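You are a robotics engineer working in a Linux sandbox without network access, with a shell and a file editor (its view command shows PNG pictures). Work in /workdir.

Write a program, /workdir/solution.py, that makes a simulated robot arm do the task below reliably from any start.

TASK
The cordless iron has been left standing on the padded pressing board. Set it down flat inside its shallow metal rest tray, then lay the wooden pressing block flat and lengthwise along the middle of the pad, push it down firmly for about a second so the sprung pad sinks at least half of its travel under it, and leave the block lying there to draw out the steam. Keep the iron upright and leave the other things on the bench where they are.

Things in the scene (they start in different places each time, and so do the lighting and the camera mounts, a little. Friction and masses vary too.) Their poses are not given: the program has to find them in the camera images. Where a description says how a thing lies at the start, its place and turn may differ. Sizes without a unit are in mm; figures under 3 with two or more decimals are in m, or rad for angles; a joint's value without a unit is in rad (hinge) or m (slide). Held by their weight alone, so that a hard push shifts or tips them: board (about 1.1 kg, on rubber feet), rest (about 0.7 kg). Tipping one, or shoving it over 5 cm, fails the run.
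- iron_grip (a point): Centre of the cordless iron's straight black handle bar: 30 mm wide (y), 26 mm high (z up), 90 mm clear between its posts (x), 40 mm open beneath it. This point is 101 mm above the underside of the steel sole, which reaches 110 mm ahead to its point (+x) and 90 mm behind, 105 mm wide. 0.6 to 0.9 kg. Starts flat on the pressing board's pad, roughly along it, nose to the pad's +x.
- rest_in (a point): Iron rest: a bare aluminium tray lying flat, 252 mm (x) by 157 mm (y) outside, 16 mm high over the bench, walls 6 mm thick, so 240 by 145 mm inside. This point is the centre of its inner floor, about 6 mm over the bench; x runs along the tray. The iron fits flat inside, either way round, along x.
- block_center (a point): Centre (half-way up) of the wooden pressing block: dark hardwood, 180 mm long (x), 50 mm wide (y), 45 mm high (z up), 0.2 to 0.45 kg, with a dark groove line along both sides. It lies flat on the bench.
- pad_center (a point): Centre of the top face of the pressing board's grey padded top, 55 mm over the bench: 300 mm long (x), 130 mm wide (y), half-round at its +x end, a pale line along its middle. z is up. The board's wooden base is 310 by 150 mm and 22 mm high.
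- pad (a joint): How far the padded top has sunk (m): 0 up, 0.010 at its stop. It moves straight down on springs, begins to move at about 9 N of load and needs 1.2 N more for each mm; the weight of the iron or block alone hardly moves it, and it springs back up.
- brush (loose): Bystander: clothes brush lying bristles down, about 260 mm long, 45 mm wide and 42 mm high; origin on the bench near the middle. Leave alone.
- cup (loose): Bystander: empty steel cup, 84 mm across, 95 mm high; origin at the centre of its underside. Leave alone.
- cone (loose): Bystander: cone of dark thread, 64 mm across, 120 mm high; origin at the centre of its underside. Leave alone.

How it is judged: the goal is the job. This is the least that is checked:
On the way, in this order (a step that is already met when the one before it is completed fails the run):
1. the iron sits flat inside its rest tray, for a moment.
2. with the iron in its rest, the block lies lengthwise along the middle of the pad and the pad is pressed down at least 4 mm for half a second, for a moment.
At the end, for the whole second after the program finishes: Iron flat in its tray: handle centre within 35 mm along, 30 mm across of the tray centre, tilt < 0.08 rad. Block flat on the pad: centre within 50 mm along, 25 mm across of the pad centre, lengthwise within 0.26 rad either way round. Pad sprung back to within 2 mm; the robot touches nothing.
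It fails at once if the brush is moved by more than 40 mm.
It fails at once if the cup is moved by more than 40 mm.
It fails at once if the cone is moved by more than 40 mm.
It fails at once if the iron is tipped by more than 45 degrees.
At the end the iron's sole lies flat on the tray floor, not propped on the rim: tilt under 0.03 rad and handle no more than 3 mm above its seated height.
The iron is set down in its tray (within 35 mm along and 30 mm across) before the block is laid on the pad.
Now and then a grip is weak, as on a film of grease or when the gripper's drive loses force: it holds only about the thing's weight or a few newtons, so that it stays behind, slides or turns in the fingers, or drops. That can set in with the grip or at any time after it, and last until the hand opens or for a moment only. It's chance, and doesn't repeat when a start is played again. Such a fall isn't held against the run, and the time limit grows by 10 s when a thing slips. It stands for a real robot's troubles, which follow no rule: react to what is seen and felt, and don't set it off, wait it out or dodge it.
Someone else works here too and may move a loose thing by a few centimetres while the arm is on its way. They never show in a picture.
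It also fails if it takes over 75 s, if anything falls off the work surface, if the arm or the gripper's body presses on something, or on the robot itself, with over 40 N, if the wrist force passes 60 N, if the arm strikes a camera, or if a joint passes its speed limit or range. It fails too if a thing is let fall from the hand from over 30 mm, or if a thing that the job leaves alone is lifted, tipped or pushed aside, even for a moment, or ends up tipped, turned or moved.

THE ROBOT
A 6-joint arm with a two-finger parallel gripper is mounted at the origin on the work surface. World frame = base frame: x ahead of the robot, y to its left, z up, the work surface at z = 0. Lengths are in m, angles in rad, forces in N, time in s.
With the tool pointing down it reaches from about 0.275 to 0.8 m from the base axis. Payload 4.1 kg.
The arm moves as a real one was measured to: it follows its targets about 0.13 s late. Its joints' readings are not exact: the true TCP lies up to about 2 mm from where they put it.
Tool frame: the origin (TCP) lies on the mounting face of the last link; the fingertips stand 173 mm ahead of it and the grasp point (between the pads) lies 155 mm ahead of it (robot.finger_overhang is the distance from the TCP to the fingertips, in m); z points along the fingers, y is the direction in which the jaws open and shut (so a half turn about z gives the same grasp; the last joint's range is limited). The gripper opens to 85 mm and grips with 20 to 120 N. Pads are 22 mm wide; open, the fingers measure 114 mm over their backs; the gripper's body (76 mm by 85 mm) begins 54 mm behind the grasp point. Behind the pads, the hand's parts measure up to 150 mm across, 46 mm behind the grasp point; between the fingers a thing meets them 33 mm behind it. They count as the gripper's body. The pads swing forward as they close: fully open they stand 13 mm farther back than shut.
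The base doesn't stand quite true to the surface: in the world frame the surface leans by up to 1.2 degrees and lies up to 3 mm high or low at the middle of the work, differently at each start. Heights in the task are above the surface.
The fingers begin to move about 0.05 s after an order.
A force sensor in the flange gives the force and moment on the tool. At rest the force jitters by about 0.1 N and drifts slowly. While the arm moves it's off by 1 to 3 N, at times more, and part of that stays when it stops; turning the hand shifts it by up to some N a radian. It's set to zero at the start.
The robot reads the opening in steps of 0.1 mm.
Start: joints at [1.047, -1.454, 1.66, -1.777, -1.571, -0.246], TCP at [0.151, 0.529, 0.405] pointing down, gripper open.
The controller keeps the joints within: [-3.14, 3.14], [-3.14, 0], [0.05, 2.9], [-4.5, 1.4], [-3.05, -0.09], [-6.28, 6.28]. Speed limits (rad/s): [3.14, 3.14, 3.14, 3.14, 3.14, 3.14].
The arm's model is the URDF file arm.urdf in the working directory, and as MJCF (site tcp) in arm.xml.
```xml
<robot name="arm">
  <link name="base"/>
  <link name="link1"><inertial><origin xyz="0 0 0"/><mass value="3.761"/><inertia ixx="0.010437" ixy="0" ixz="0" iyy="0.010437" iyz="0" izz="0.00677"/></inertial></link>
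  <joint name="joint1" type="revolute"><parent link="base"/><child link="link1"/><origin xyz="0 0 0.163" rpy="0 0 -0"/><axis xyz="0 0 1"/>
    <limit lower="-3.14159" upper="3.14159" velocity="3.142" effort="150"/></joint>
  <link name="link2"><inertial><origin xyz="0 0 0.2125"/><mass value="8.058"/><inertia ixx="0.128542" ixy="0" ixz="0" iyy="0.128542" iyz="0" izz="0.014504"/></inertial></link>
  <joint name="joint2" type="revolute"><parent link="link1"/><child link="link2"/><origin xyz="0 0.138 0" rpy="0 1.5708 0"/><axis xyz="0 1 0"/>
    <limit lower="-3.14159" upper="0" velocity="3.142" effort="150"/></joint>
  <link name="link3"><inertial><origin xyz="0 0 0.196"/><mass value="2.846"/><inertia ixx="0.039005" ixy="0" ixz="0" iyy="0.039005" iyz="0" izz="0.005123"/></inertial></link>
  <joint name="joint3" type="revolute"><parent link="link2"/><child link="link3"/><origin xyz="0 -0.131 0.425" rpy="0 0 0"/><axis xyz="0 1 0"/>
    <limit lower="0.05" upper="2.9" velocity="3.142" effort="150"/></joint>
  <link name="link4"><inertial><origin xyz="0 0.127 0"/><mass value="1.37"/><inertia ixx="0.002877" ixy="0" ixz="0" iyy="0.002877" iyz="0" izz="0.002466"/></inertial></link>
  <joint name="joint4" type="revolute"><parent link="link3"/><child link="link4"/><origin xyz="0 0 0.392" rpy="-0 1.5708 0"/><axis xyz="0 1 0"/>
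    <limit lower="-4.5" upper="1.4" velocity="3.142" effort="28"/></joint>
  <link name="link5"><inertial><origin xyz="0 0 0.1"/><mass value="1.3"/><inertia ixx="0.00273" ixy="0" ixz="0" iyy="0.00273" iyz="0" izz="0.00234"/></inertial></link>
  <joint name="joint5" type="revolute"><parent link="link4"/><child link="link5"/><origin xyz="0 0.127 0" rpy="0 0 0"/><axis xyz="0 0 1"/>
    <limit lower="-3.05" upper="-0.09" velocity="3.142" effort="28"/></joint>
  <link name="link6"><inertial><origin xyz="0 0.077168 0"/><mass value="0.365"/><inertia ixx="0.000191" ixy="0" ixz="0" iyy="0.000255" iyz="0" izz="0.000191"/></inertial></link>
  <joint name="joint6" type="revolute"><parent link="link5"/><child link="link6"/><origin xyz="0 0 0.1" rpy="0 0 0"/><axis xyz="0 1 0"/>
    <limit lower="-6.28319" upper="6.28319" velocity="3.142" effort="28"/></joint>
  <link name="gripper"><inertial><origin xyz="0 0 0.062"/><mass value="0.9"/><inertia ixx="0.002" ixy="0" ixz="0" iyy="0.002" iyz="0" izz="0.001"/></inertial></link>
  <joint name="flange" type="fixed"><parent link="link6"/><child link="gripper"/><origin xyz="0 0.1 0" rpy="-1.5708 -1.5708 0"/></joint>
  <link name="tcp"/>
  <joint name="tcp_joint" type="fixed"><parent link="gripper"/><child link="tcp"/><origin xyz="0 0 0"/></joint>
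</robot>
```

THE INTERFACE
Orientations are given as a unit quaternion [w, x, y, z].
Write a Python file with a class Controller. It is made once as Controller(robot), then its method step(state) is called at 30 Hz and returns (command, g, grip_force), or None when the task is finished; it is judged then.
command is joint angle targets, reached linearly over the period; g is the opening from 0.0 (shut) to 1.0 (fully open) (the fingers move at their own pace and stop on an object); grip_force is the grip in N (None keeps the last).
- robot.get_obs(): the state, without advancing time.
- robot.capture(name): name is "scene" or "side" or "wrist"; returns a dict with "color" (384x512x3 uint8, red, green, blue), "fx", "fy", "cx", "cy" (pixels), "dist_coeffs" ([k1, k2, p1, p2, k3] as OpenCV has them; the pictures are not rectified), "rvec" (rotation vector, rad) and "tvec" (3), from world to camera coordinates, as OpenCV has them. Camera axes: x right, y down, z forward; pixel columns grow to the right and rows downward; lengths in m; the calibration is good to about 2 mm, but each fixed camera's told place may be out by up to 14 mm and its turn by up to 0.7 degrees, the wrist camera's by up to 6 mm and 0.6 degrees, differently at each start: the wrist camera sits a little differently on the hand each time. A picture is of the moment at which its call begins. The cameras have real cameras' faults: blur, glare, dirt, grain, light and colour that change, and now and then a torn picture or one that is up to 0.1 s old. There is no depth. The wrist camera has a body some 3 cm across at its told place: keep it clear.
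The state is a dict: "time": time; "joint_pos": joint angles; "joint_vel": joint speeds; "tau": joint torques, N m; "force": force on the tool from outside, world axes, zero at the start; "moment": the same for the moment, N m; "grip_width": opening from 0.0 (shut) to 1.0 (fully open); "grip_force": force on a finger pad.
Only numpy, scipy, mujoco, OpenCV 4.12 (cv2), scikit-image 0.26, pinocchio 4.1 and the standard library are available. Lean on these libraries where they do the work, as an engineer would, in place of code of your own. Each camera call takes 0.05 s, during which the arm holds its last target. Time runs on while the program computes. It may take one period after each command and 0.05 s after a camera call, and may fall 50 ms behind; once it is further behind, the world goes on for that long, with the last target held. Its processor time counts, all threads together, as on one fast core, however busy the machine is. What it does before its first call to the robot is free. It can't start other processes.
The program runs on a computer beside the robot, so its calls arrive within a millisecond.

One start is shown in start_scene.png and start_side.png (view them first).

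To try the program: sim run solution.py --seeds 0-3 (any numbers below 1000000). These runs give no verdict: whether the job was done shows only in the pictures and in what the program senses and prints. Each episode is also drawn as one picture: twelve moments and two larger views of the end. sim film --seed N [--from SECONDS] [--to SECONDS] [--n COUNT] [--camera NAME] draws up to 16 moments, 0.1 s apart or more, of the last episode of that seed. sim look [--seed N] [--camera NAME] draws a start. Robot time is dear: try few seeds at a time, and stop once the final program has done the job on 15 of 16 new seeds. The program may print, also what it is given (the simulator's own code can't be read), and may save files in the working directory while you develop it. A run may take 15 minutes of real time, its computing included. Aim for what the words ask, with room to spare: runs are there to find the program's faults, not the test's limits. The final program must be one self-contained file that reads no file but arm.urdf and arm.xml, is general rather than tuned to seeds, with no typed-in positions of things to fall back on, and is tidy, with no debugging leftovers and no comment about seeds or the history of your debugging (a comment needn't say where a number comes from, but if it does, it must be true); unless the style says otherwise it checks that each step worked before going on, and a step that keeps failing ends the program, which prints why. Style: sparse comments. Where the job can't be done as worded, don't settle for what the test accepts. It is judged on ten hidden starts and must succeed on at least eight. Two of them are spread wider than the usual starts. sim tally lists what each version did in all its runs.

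```bash
cd /workdir; ls -la; cat arm.xml; sim --help; nproc
```

View /workdir/start_scene.png

View /workdir/start_side.png

```text
total 504
drwxr-xr-x  3 agent agent   4096 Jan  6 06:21 .
drwxr-xr-x 23 root  root    4096 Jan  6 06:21 ..
-rw-r--r--  1 agent agent   2848 Jan  1  1970 arm.urdf
-rw-r--r--  1 agent agent   1903 Jan  1  1970 arm.xml
drwxr-xr-x  2 agent agent   4096 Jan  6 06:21 pics
-rw-r--r--  1 agent agent 222531 Jan  1  1970 start_scene.png
-rw-r--r--  1 agent agent 267681 Jan  1  1970 start_side.png
<mujoco model="arm">
  <compiler angle="radian" eulerseq="XYZ"/>
  <worldbody>
    <body name="link1" pos="0 0 0.163" euler="0 0 -0">
      <joint name="joint1" axis="0 0 1" range="-3.14159 3.14159" armature="2.92"/>
      <inertial pos="0 0 0" mass="3.761" fullinertia="0.010437 0.010437 0.00677 0 0 0"/>
      <body name="link2" pos="0 0.138 0" euler="0 1.5708 0">
        <joint name="joint2" axis="0 1 0" range="-3.14159 0" armature="2.92"/>
        <inertial pos="0 0 0.2125" mass="8.058" fullinertia="0.128542 0.128542 0.014504 0 0 0"/>
        <body name="link3" pos="0 -0.131 0.425" euler="0 0 0">
          <joint name="joint3" axis="0 1 0" range="0.05 2.9" armature="2.59"/>
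          <inertial pos="0 0 0.196" mass="2.846" fullinertia="0.039005 0.039005 0.005123 0 0 0"/>
          <body name="link4" pos="0 0 0.392" euler="-0 1.5708 0">
            <joint name="joint4" axis="0 1 0" range="-4.5 1.4" armature="0.302"/>
            <inertial pos="0 0.127 0" mass="1.37" fullinertia="0.002877 0.002877 0.002466 0 0 0"/>
            <body name="link5" pos="0 0.127 0" euler="0 0 0">
              <joint name="joint5" axis="0 0 1" range="-3.05 -0.09" armature="0.297"/>
              <inertial pos="0 0 0.1" mass="1.3" fullinertia="0.00273 0.00273 0.00234 0 0 0"/>
              <body name="link6" pos="0 0 0.1" euler="0 0 0">
                <joint name="joint6" axis="0 1 0" range="-6.28319 6.28319" armature="0.292"/>
                <inertial pos="0 0.077168 0" mass="0.365" fullinertia="0.000191 0.000255 0.000191 0 0 0"/>
                <body name="gripper" pos="0 0.1 0" euler="-1.5708 -1.5708 0">
                  <inertial pos="0 0 0.062" mass="0.9" diaginertia="0.002 0.002 0.001"/>
                  <site name="tcp" pos="0 0 0"/>
                </body>
              </body>
            </body>
          </body>
        </body>
      </body>
    </body>
  </worldbody>
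</mujoco>usage: sim [-h] {run,look,film,tally} ...

positional arguments:
  {run,look,film,tally}

options:
  -h, --help            show this help message and exit
4
```

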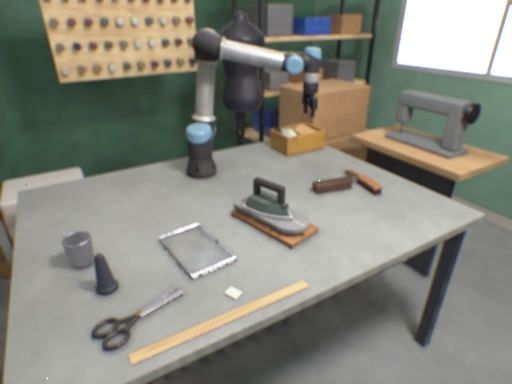

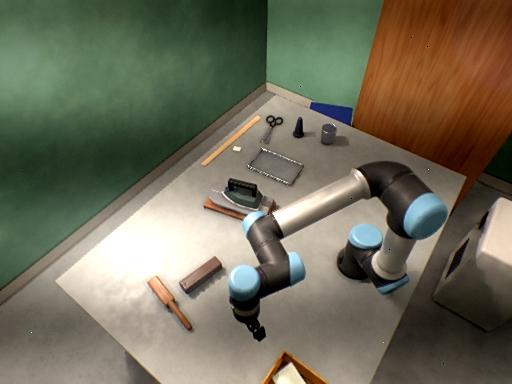

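```bash
cd /workdir; for c in run look film tally; do sim $c --help; done; sim look --seed 1; sim look --seed 1 --camera wrist; ls -R pics; python -c "import matplotlib" ; python -V
```

```text
usage: sim run [-h] [--seeds SEEDS] [--film] program

positional arguments:
  program

options:
  -h, --help     show this help message and exit
  --seeds SEEDS
  --film
usage: sim look [-h] [--seed SEED] [--camera CAMERA]

options:
  -h, --help       show this help message and exit
  --seed SEED
  --camera CAMERA
usage: sim film [-h] [--seed SEED] [--from START] [--to STOP] [--n N]
                [--camera CAMERA]

options:
  -h, --help       show this help message and exit
  --seed SEED
  --from START
  --to STOP
  --n N
  --camera CAMERA
usage: sim tally [-h] [program]

positional arguments:
  program

options:
  -h, --help  show this help message and exit
picture: /workdir/pics/look_1.png
picture: /workdir/pics/look_2.png
pics:
look_1.png
look_2.png
Python 3.13.15
Traceback (most recent call last):
  File "<string>", line 1, in <module>
    import matplotlib
ModuleNotFoundError: No module named 'matplotlib'
```

View /workdir/pics/look_1.png

View /workdir/pics/look_2.png

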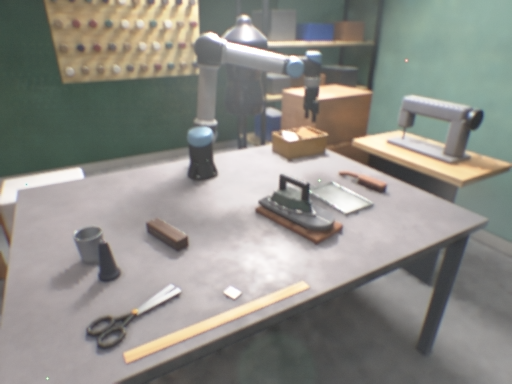

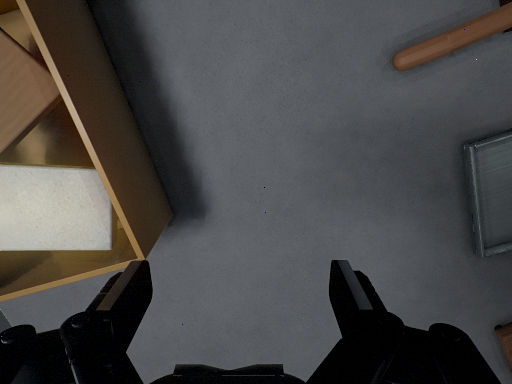

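```bash
cd /workdir; mkdir -p data; cat > probe.py <<'E'
import numpy as np, pickle, mujoco, cv2
from scipy.spatial.transform import Rotation as Ro
class Controller:
    def __init__(s,r):
        s.r=r
        m=mujoco.MjModel.from_xml_path('arm.xml');d=mujoco.MjData(m)
        o=r.get_obs();print(o, r.finger_overhang, dir(r))
        d.qpos[:]=o['joint_pos'];mujoco.mj_kinematics(m,d)
        p=d.site_xpos[0];R=d.site_xmat[0].reshape(3,3);print(p,R)
        for n in ['scene','side','wrist']:
            c=r.capture(n);print(n,{k:v for k,v in c.items() if k!='color'})
            Rc=cv2.Rodrigues(np.array(c['rvec']))[0];pc=-Rc.T@c['tvec'];print(pc)
        print(R.T@(pc-p),R.T@Rc.T)
    def step(s,st): return None
E
sim run probe.py --seeds 0-1
```

```text
seed 0: ran (1.45 s)
  peaks (forces smoothed over 0.04 s; joint_speed as a share of its limit): {'wrist_N': 0.02, 'joint_speed': 0.0}
  printed:
    {'time': 0.0, 'joint_pos': array([ 1.046904, -1.4535  ,  1.660008, -1.777296, -1.5708  , -0.246108]), 'joint_vel': array([ 4.91025738e-04,  1.65220926e-05, -7.40473146e-04, -4.08678531e-04,
           -4.40265724e-04, -9.35505977e-05]), 'tau': array([ 1.35729151e-02, -2.80924599e+01, -2.26129403e+01, -2.54472444e+00,
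           -2.22101829e-02,  1.78301274e-02]), 'force': array([0., 0., 0.]), 'moment': array([-2.77024004e-05, -3.89781624e-04,  2.35782958e-04]), 'grip_force': 0.0, 'grip_width': 0.9998126463700234} 0.1734 ['MotionError', '__class__', '__delattr__', '__dict__', '__dir__', '__doc__', '__eq__', '__format__', '__ge__', '__getattribute__', '__getstate__', '__gt__', '__hash__', '__init__', '__init_subclass__', '__le__', '__lt__', '__module__', '__ne__', '__new__', '__reduce__', '__reduce_ex__', '__repr__', '__setattr__', '__sizeof__', '__str__', '__subclasshook__', '__weakref__', 'capture', 'finger_overhang', 'get_obs']
    [0.15081194 0.52890004 0.40469953] [[ 2.74222055e-01  9.61666400e-01 -1.12763911e-06]
     [ 9.61666400e-01 -2.74222055e-01 -1.64159029e-05]
     [-1.60958457e-05  3.41718997e-06 -1.00000000e+00]]
    scene {'fx': 345.86400000000003, 'fy': 345.44000000000005, 'cx': 254.45999999999998, 'cy': 193.212, 'dist_coeffs': array([-5.351e-02,  6.217e-02,  3.000e-05,  8.800e-04, -2.040e-02]), 'rvec': array([ 1.80281672,  1.07769568, -0.64376881]), 'tvec': array([-0.24383425, -0.09001264,  1.71456016])}
    [ 1.4891911  -0.55411748  0.69464929]
    side {'fx': 345.69066666666663, 'fy': 345.25333333333333, 'cx': 259.22266666666667, 'cy': 191.72933333333333, 'dist_coeffs': array([-0.0562 ,  0.06441,  0.0006 ,  0.00081, -0.02084]), 'rvec': array([ 0.89083678, -2.63524441,  0.93833475]), 'tvec': array([0.39752385, 0.31085447, 1.42352015])}
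    [-0.07045648  0.76879852  1.29809477]
    wrist {'fx': 314.48, 'fy': 314.088, 'cx': 257.284, 'cy': 192.7, 'dist_coeffs': array([-5.357e-02,  5.939e-02, -7.800e-04, -1.000e-05, -2.017e-02]), 'rvec': array([-2.7865449 ,  0.39231191,  0.06642425]), 'tvec': array([-0.00239738,  0.47847319,  0.5601189 ])}
    [0.17775713 0.6087978  0.37475748]
    [0.08422444 0.00400245 0.02994071] [[-2.08110735e-03 -9.45999552e-01 -3.24161250e-01]
     [ 9.99997553e-01 -1.72538681e-03 -1.38476484e-03]
     [ 7.50683371e-04 -3.24163339e-01  9.46000828e-01]]
seed 1: ran (1.45 s)
  peaks (forces smoothed over 0.04 s; joint_speed as a share of its limit): {'wrist_N': 0.02, 'joint_speed': 0.0}
  printed:
    {'time': 0.0, 'joint_pos': array([ 1.046904, -1.4535  ,  1.659996, -1.777296, -1.5708  , -0.246096]), 'joint_vel': array([-0.00065443,  0.00012999, -0.00050934, -0.00030982,  0.00072809,
            0.00050855]), 'tau': array([-5.01842573e-01, -2.74198504e+01, -2.26988724e+01, -2.56852526e+00,
            1.43083058e-02,  4.15468926e-02]), 'force': array([0., 0., 0.]), 'moment': array([0.00451779, 0.00301169, 0.00170235]), 'grip_force': 0.0, 'grip_width': 0.9998126463700234} 0.1734 ['MotionError', '__class__', '__delattr__', '__dict__', '__dir__', '__doc__', '__eq__', '__format__', '__ge__', '__getattribute__', '__getstate__', '__gt__', '__hash__', '__init__', '__init_subclass__', '__le__', '__lt__', '__module__', '__ne__', '__new__', '__reduce__', '__reduce_ex__', '__repr__', '__setattr__', '__sizeof__', '__str__', '__subclasshook__', '__weakref__', 'capture', 'finger_overhang', 'get_obs']
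    [0.15081303 0.52890191 0.40470534] [[ 2.74233595e-01  9.61663109e-01  4.87539921e-06]
     [ 9.61663109e-01 -2.74233595e-01 -6.02540218e-06]
     [-4.45740875e-06  6.34085927e-06 -1.00000000e+00]]
    scene {'fx': 345.86400000000003, 'fy': 345.44000000000005, 'cx': 254.45999999999998, 'cy': 193.212, 'dist_coeffs': array([-5.351e-02,  6.217e-02,  3.000e-05,  8.800e-04, -2.040e-02]), 'rvec': array([ 1.78945611,  1.04223425, -0.66058762]), 'tvec': array([-0.2565943 , -0.09438275,  1.70784448])}
    [ 1.50585656 -0.5647208   0.63637092]
    side {'fx': 345.69066666666663, 'fy': 345.25333333333333, 'cx': 259.22266666666667, 'cy': 191.72933333333333, 'dist_coeffs': array([-0.0562 ,  0.06441,  0.0006 ,  0.00081, -0.02084]), 'rvec': array([ 0.84000842, -2.6575872 ,  0.94626916]), 'tvec': array([0.4120853 , 0.29868182, 1.44820136])}
    [-0.04947846  0.79812767  1.31028867]
    wrist {'fx': 314.48, 'fy': 314.088, 'cx': 257.284, 'cy': 192.7, 'dist_coeffs': array([-5.357e-02,  5.939e-02, -7.800e-04, -1.000e-05, -2.017e-02]), 'rvec': array([-2.78654518,  0.39231162,  0.06642407]), 'tvec': array([-0.00240287,  0.47847192,  0.56012211])}
    [0.17776217 0.60879609 0.37476108]
    [0.08422178 0.00400614 0.0299439 ] [[-2.06887808e-03 -9.45995879e-01 -3.24172047e-01]
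     [ 9.99997576e-01 -1.71288261e-03 -1.38350352e-03]
     [ 7.53519969e-04 -3.24174124e-01  9.45997130e-01]]
2 run
```

```bash
cd /workdir; cat > survey.py <<'E'
import numpy as np, pickle, mujoco, cv2, time, os
from scipy.spatial.transform import Rotation as Ro
class Controller:
    def __init__(s,r):
        s.r=r
        s.m=mujoco.MjModel.from_xml_path('arm.xml');s.d=mujoco.MjData(s.m)
        s.q=r.get_obs()['joint_pos'].copy(); s.g=s.run(); s.sh=[]
    def fk(s,q):
        s.d.qpos[:]=q;mujoco.mj_kinematics(s.m,s.d);mujoco.mj_comPos(s.m,s.d)
        return s.d.site_xpos[0].copy(),s.d.site_xmat[0].reshape(3,3).copy()
    def ik(s,p,R,q):
        q=q.copy();J=np.zeros((6,6))
        for i in range(60):
            a,B=s.fk(q);e=np.r_[p-a,Ro.from_matrix(R@B.T).as_rotvec()]
            if np.abs(e).max()<1e-6:break
            mujoco.mj_jacSite(s.m,s.d,J[:3],J[3:],0);dq=np.linalg.solve(J,e);q+=dq*min(1,.3/np.abs(dq).max())
        return q
    def go(s,p,yaw,pitch,T):
        c,n=np.cos(yaw),np.sin(yaw)
        R=np.array([[c,n,0],[n,-c,0],[0,0,-1]])@Ro.from_euler('y',pitch).as_matrix()
        q1=s.ik(np.array(p),R,s.q);q0=s.q;N=int(T*30)
        for i in range(N+10):
            t=min(1,(i+1)/N);s.q=q0+(q1-q0)*(10*t**3-15*t**4+6*t**5);yield
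    def cap(s,n):
        o=s.r.get_obs();c=s.r.capture(n);c['name']=n;c['obs']=o;c['tcp']=s.fk(o['joint_pos']);s.sh.append(c)
    def run(s):
        s.cap('scene');s.cap('side');s.cap('wrist')
        for p,yaw,pit in [((.42,.28,.5),.3,.3),((.46,0,.5),0,.3),((.42,-.28,.5),-.3,.3)]:
            yield from s.go(p,yaw,pit,1.1);s.cap('wrist')
        s.cap('scene');s.cap('side')
        k=len(os.listdir('data'));pickle.dump(s.sh,open(f'data/s_{int(abs(s.sh[0]["tvec"][0])*1e6)}.pkl','wb'));print(int(abs(s.sh[0]["tvec"][0])*1e6))
    def step(s,st):
        try: next(s.g)
        except StopIteration: return None
        return s.q,1.0,None
E
sim run survey.py --seeds 0-7; ls data
cat > mont.py <<'E'
import pickle,sys,glob,cv2,numpy as np
rows=[]
for f in sys.argv[1:]:
    sh=pickle.load(open(f,'rb'));rows.append(np.hstack([c['color'] for c in sh[3:6]]))
cv2.imwrite('m.png',np.vstack(rows)[:,:,::-1])
E
python mont.py $(ls -tr data/*|head -4); cp m.png m1.png;python mont.py $(ls -tr data/*|tail -4)
```

View /workdir/m1.png

View /workdir/m.png

```text
seed 0: ran (6.0 s)
  peaks (forces smoothed over 0.04 s; joint_speed as a share of its limit): {'wrist_N': 2.22, 'joint_speed': 0.38}
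  printed:
    243834
seed 1: ran (6.0 s)
  peaks (forces smoothed over 0.04 s; joint_speed as a share of its limit): {'wrist_N': 2.22, 'joint_speed': 0.38}
  printed:
    256594
seed 2: ran (6.0 s)
  peaks (forces smoothed over 0.04 s; joint_speed as a share of its limit): {'wrist_N': 2.22, 'joint_speed': 0.38}
  printed:
    233057
seed 3: ran (6.0 s)
  peaks (forces smoothed over 0.04 s; joint_speed as a share of its limit): {'wrist_N': 2.22, 'joint_speed': 0.38}
  printed:
    229905
seed 4: ran (6.0 s)
  peaks (forces smoothed over 0.04 s; joint_speed as a share of its limit): {'wrist_N': 2.22, 'joint_speed': 0.38}
  printed:
    239088
seed 5: ran (6.0 s)
  peaks (forces smoothed over 0.04 s; joint_speed as a share of its limit): {'wrist_N': 2.22, 'joint_speed': 0.38}
  printed:
    238043
seed 6: ran (6.0 s)
  peaks (forces smoothed over 0.04 s; joint_speed as a share of its limit): {'wrist_N': 2.22, 'joint_speed': 0.38}
  printed:
    248279
seed 7: ran (6.0 s)
  peaks (forces smoothed over 0.04 s; joint_speed as a share of its limit): {'wrist_N': 2.22, 'joint_speed': 0.38}
  printed:
    247115
seed 0 drawn, picture: /workdir/pics/film_10_0.png
seed 1 drawn, picture: /workdir/pics/film_10_1.png
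seed 2 drawn, picture: /workdir/pics/film_10_2.png
seed 3 drawn, picture: /workdir/pics/film_10_3.png
seed 4 drawn, picture: /workdir/pics/film_10_4.png
seed 5 drawn, picture: /workdir/pics/film_10_5.png
seed 6 drawn, picture: /workdir/pics/film_10_6.png
seed 7 drawn, picture: /workdir/pics/film_10_7.png
8 run
s_229905.pkl
s_233057.pkl
s_238043.pkl
s_239088.pkl
s_243834.pkl
s_247115.pkl
s_248279.pkl
s_256594.pkl
```

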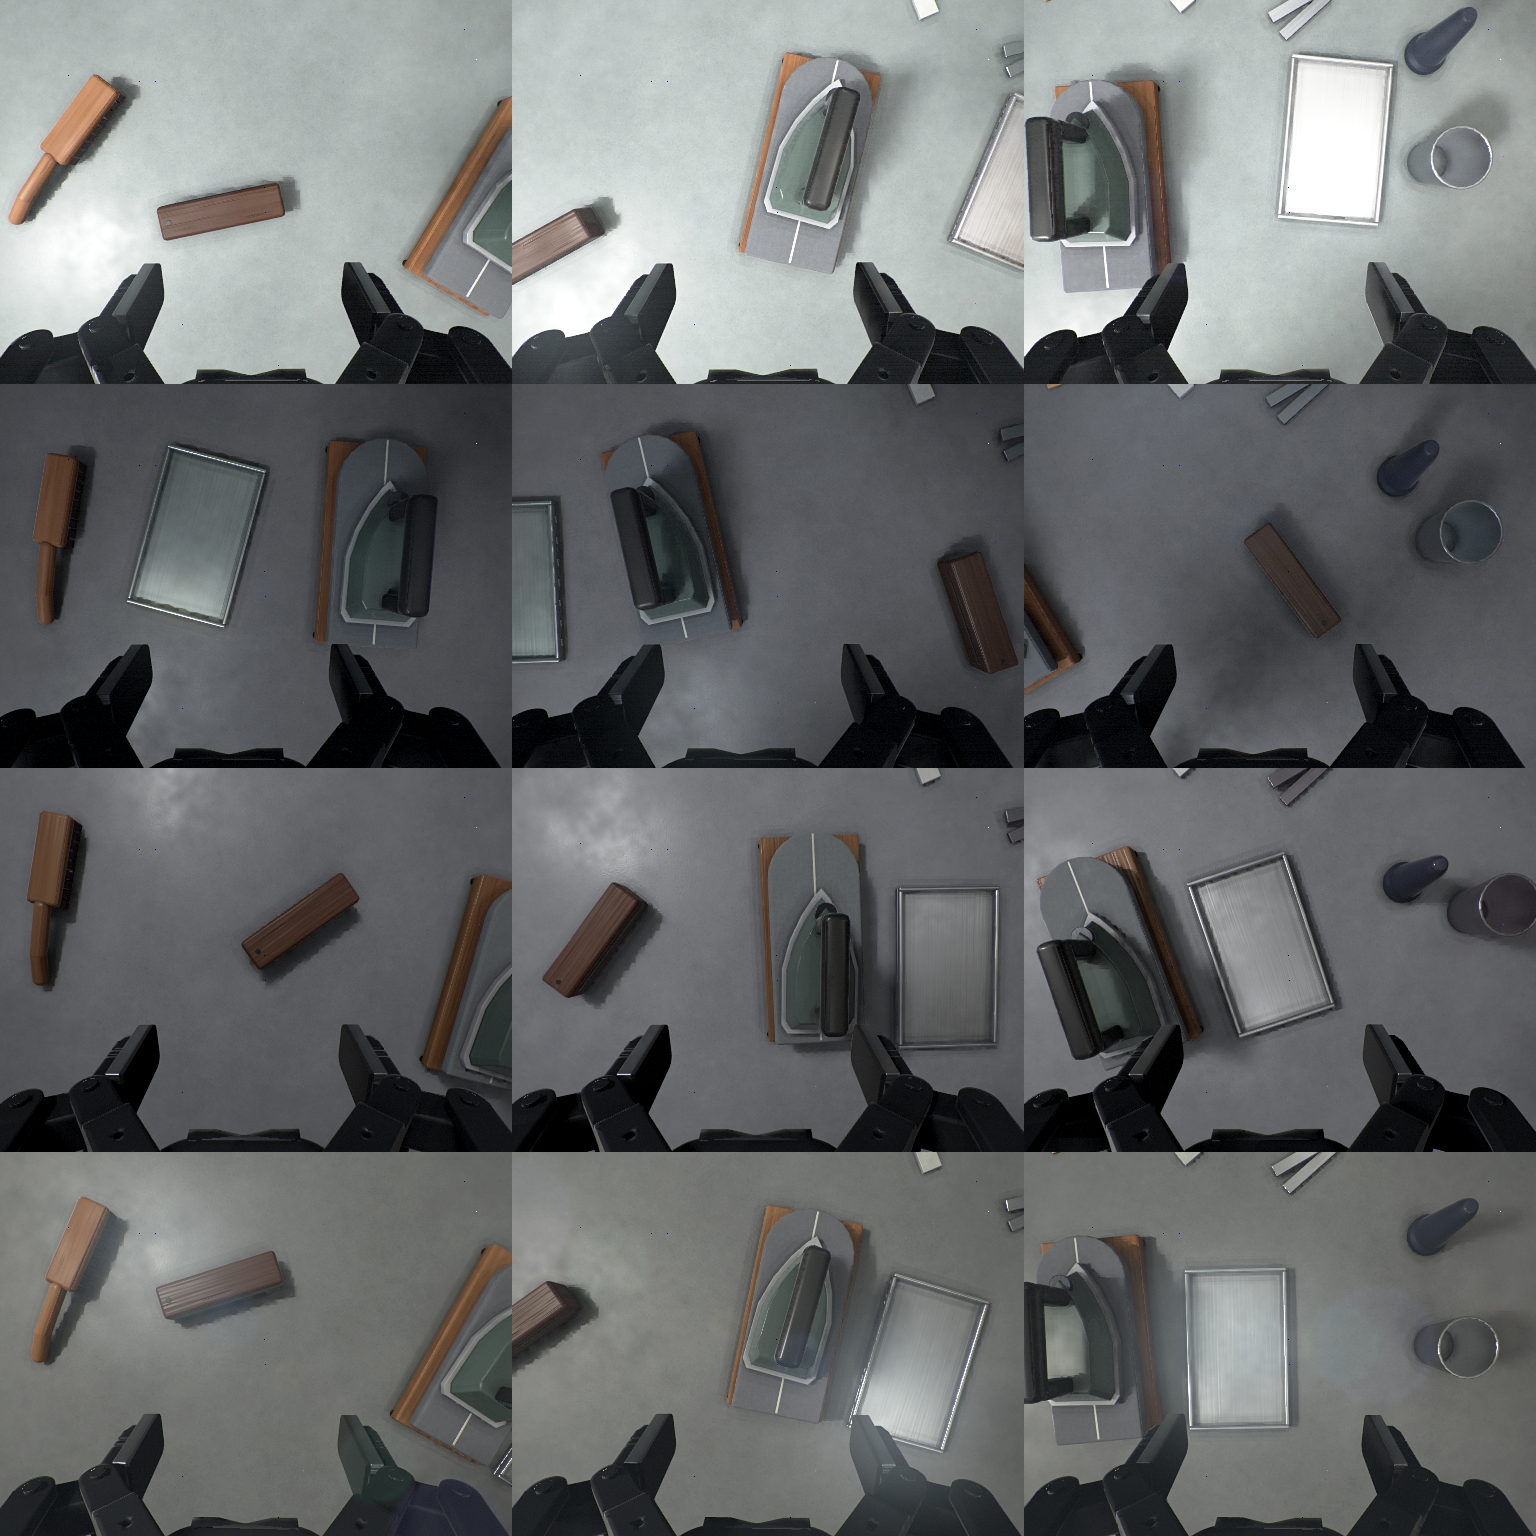

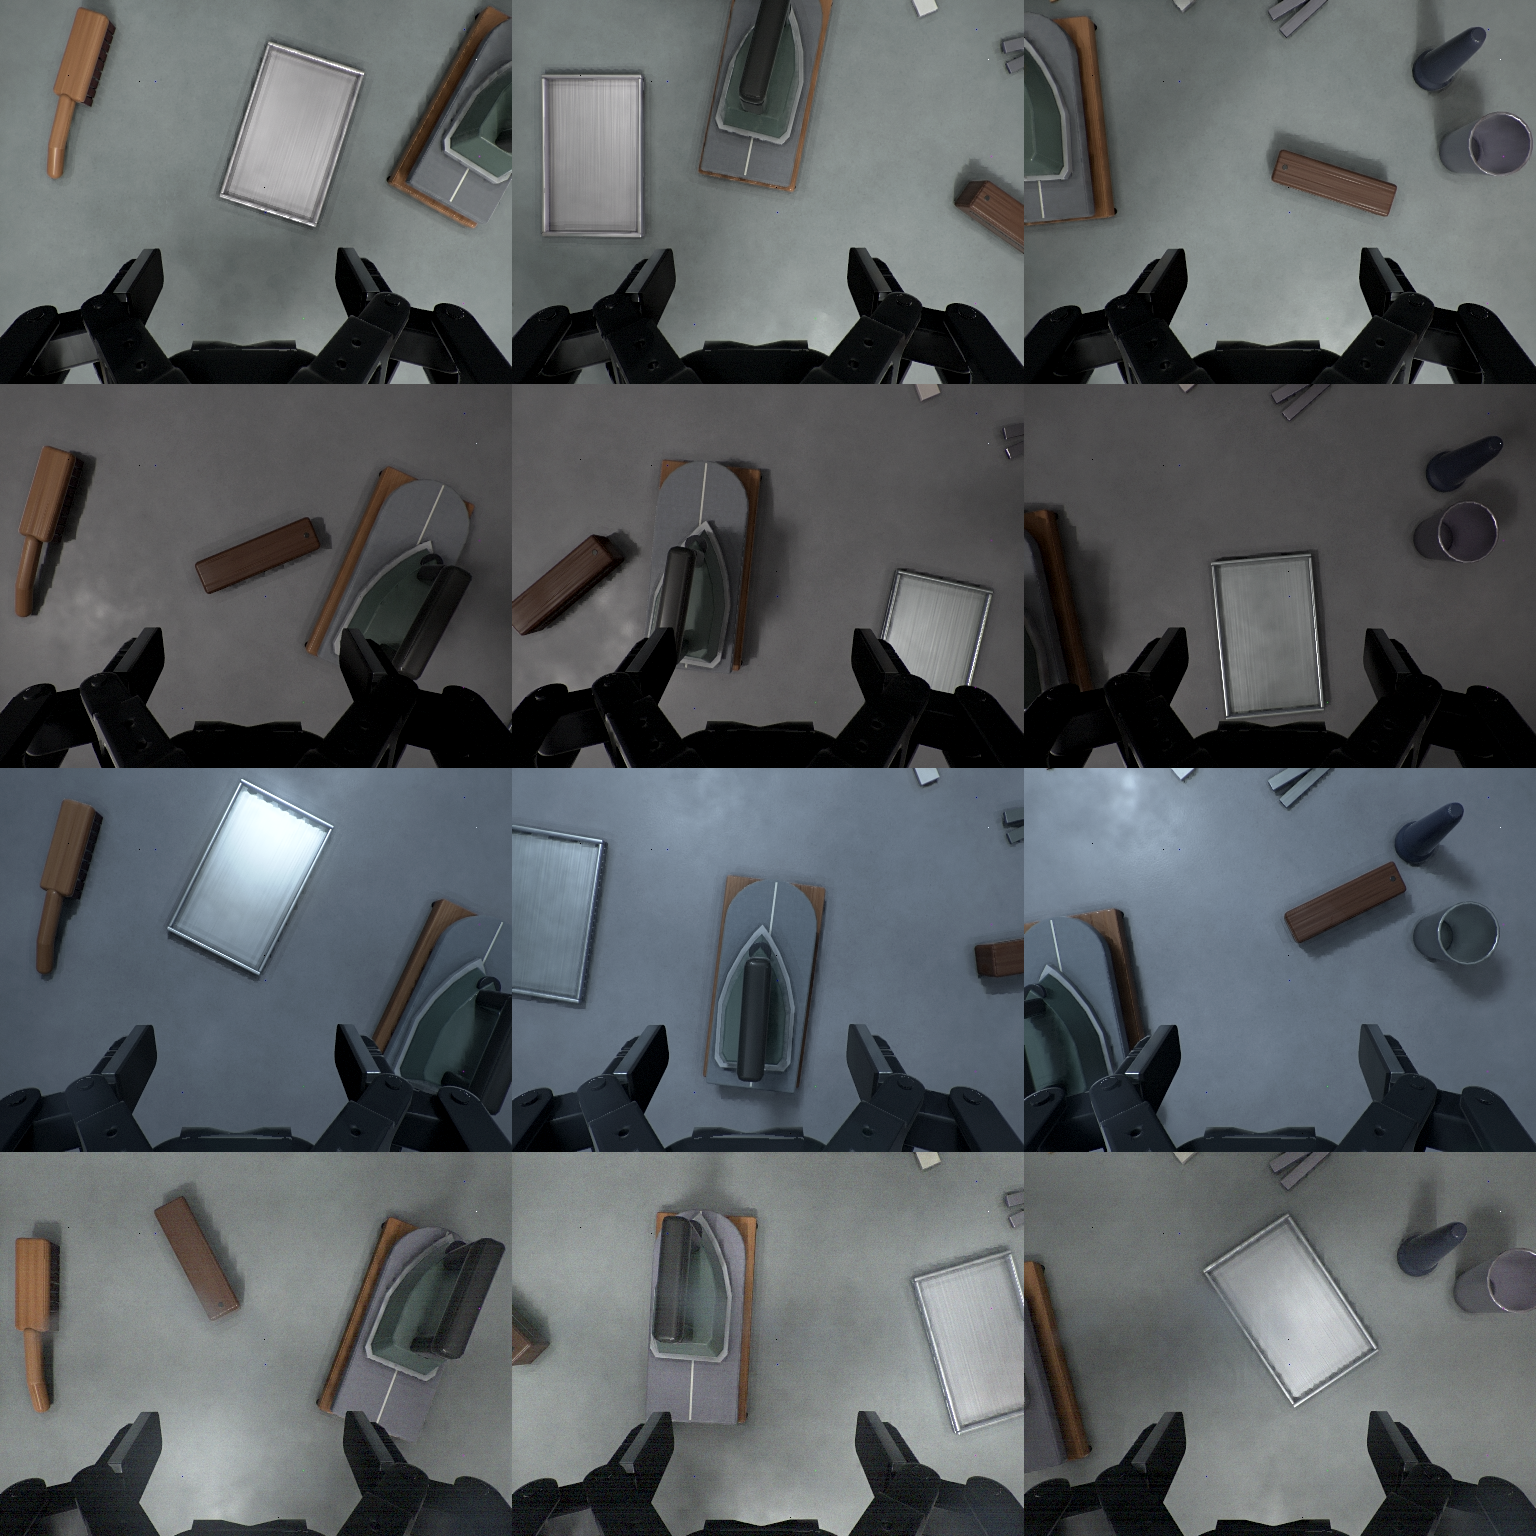

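```bash
cd /workdir; cat > z.py <<'E'
import pickle,cv2,numpy as np
def L(n):return pickle.load(open(f'data/s_{n}.pkl','rb'))
def crop(n,i,x,y,w=170,h=250):
    im=L(n)[i]['color'][y:y+h,x:x+w].astype(np.float32);im=(im/np.percentile(im,99)).clip(0,1)**.7*255
    return cv2.resize(im.astype(np.uint8),None,fx=3,fy=3,interpolation=cv2.INTER_CUBIC)
a=np.hstack([crop(243834,4,210,40),crop(243834,5,0,60),crop(248279,4,160,95)])
b=np.hstack([crop(247115,3,335,50),crop(233057,5,150,60),crop(239088,5,230,60)])
cv2.imwrite('m.png',np.vstack([a,b])[:,:,::-1])
E
python z.py
```

View /workdir/m.png

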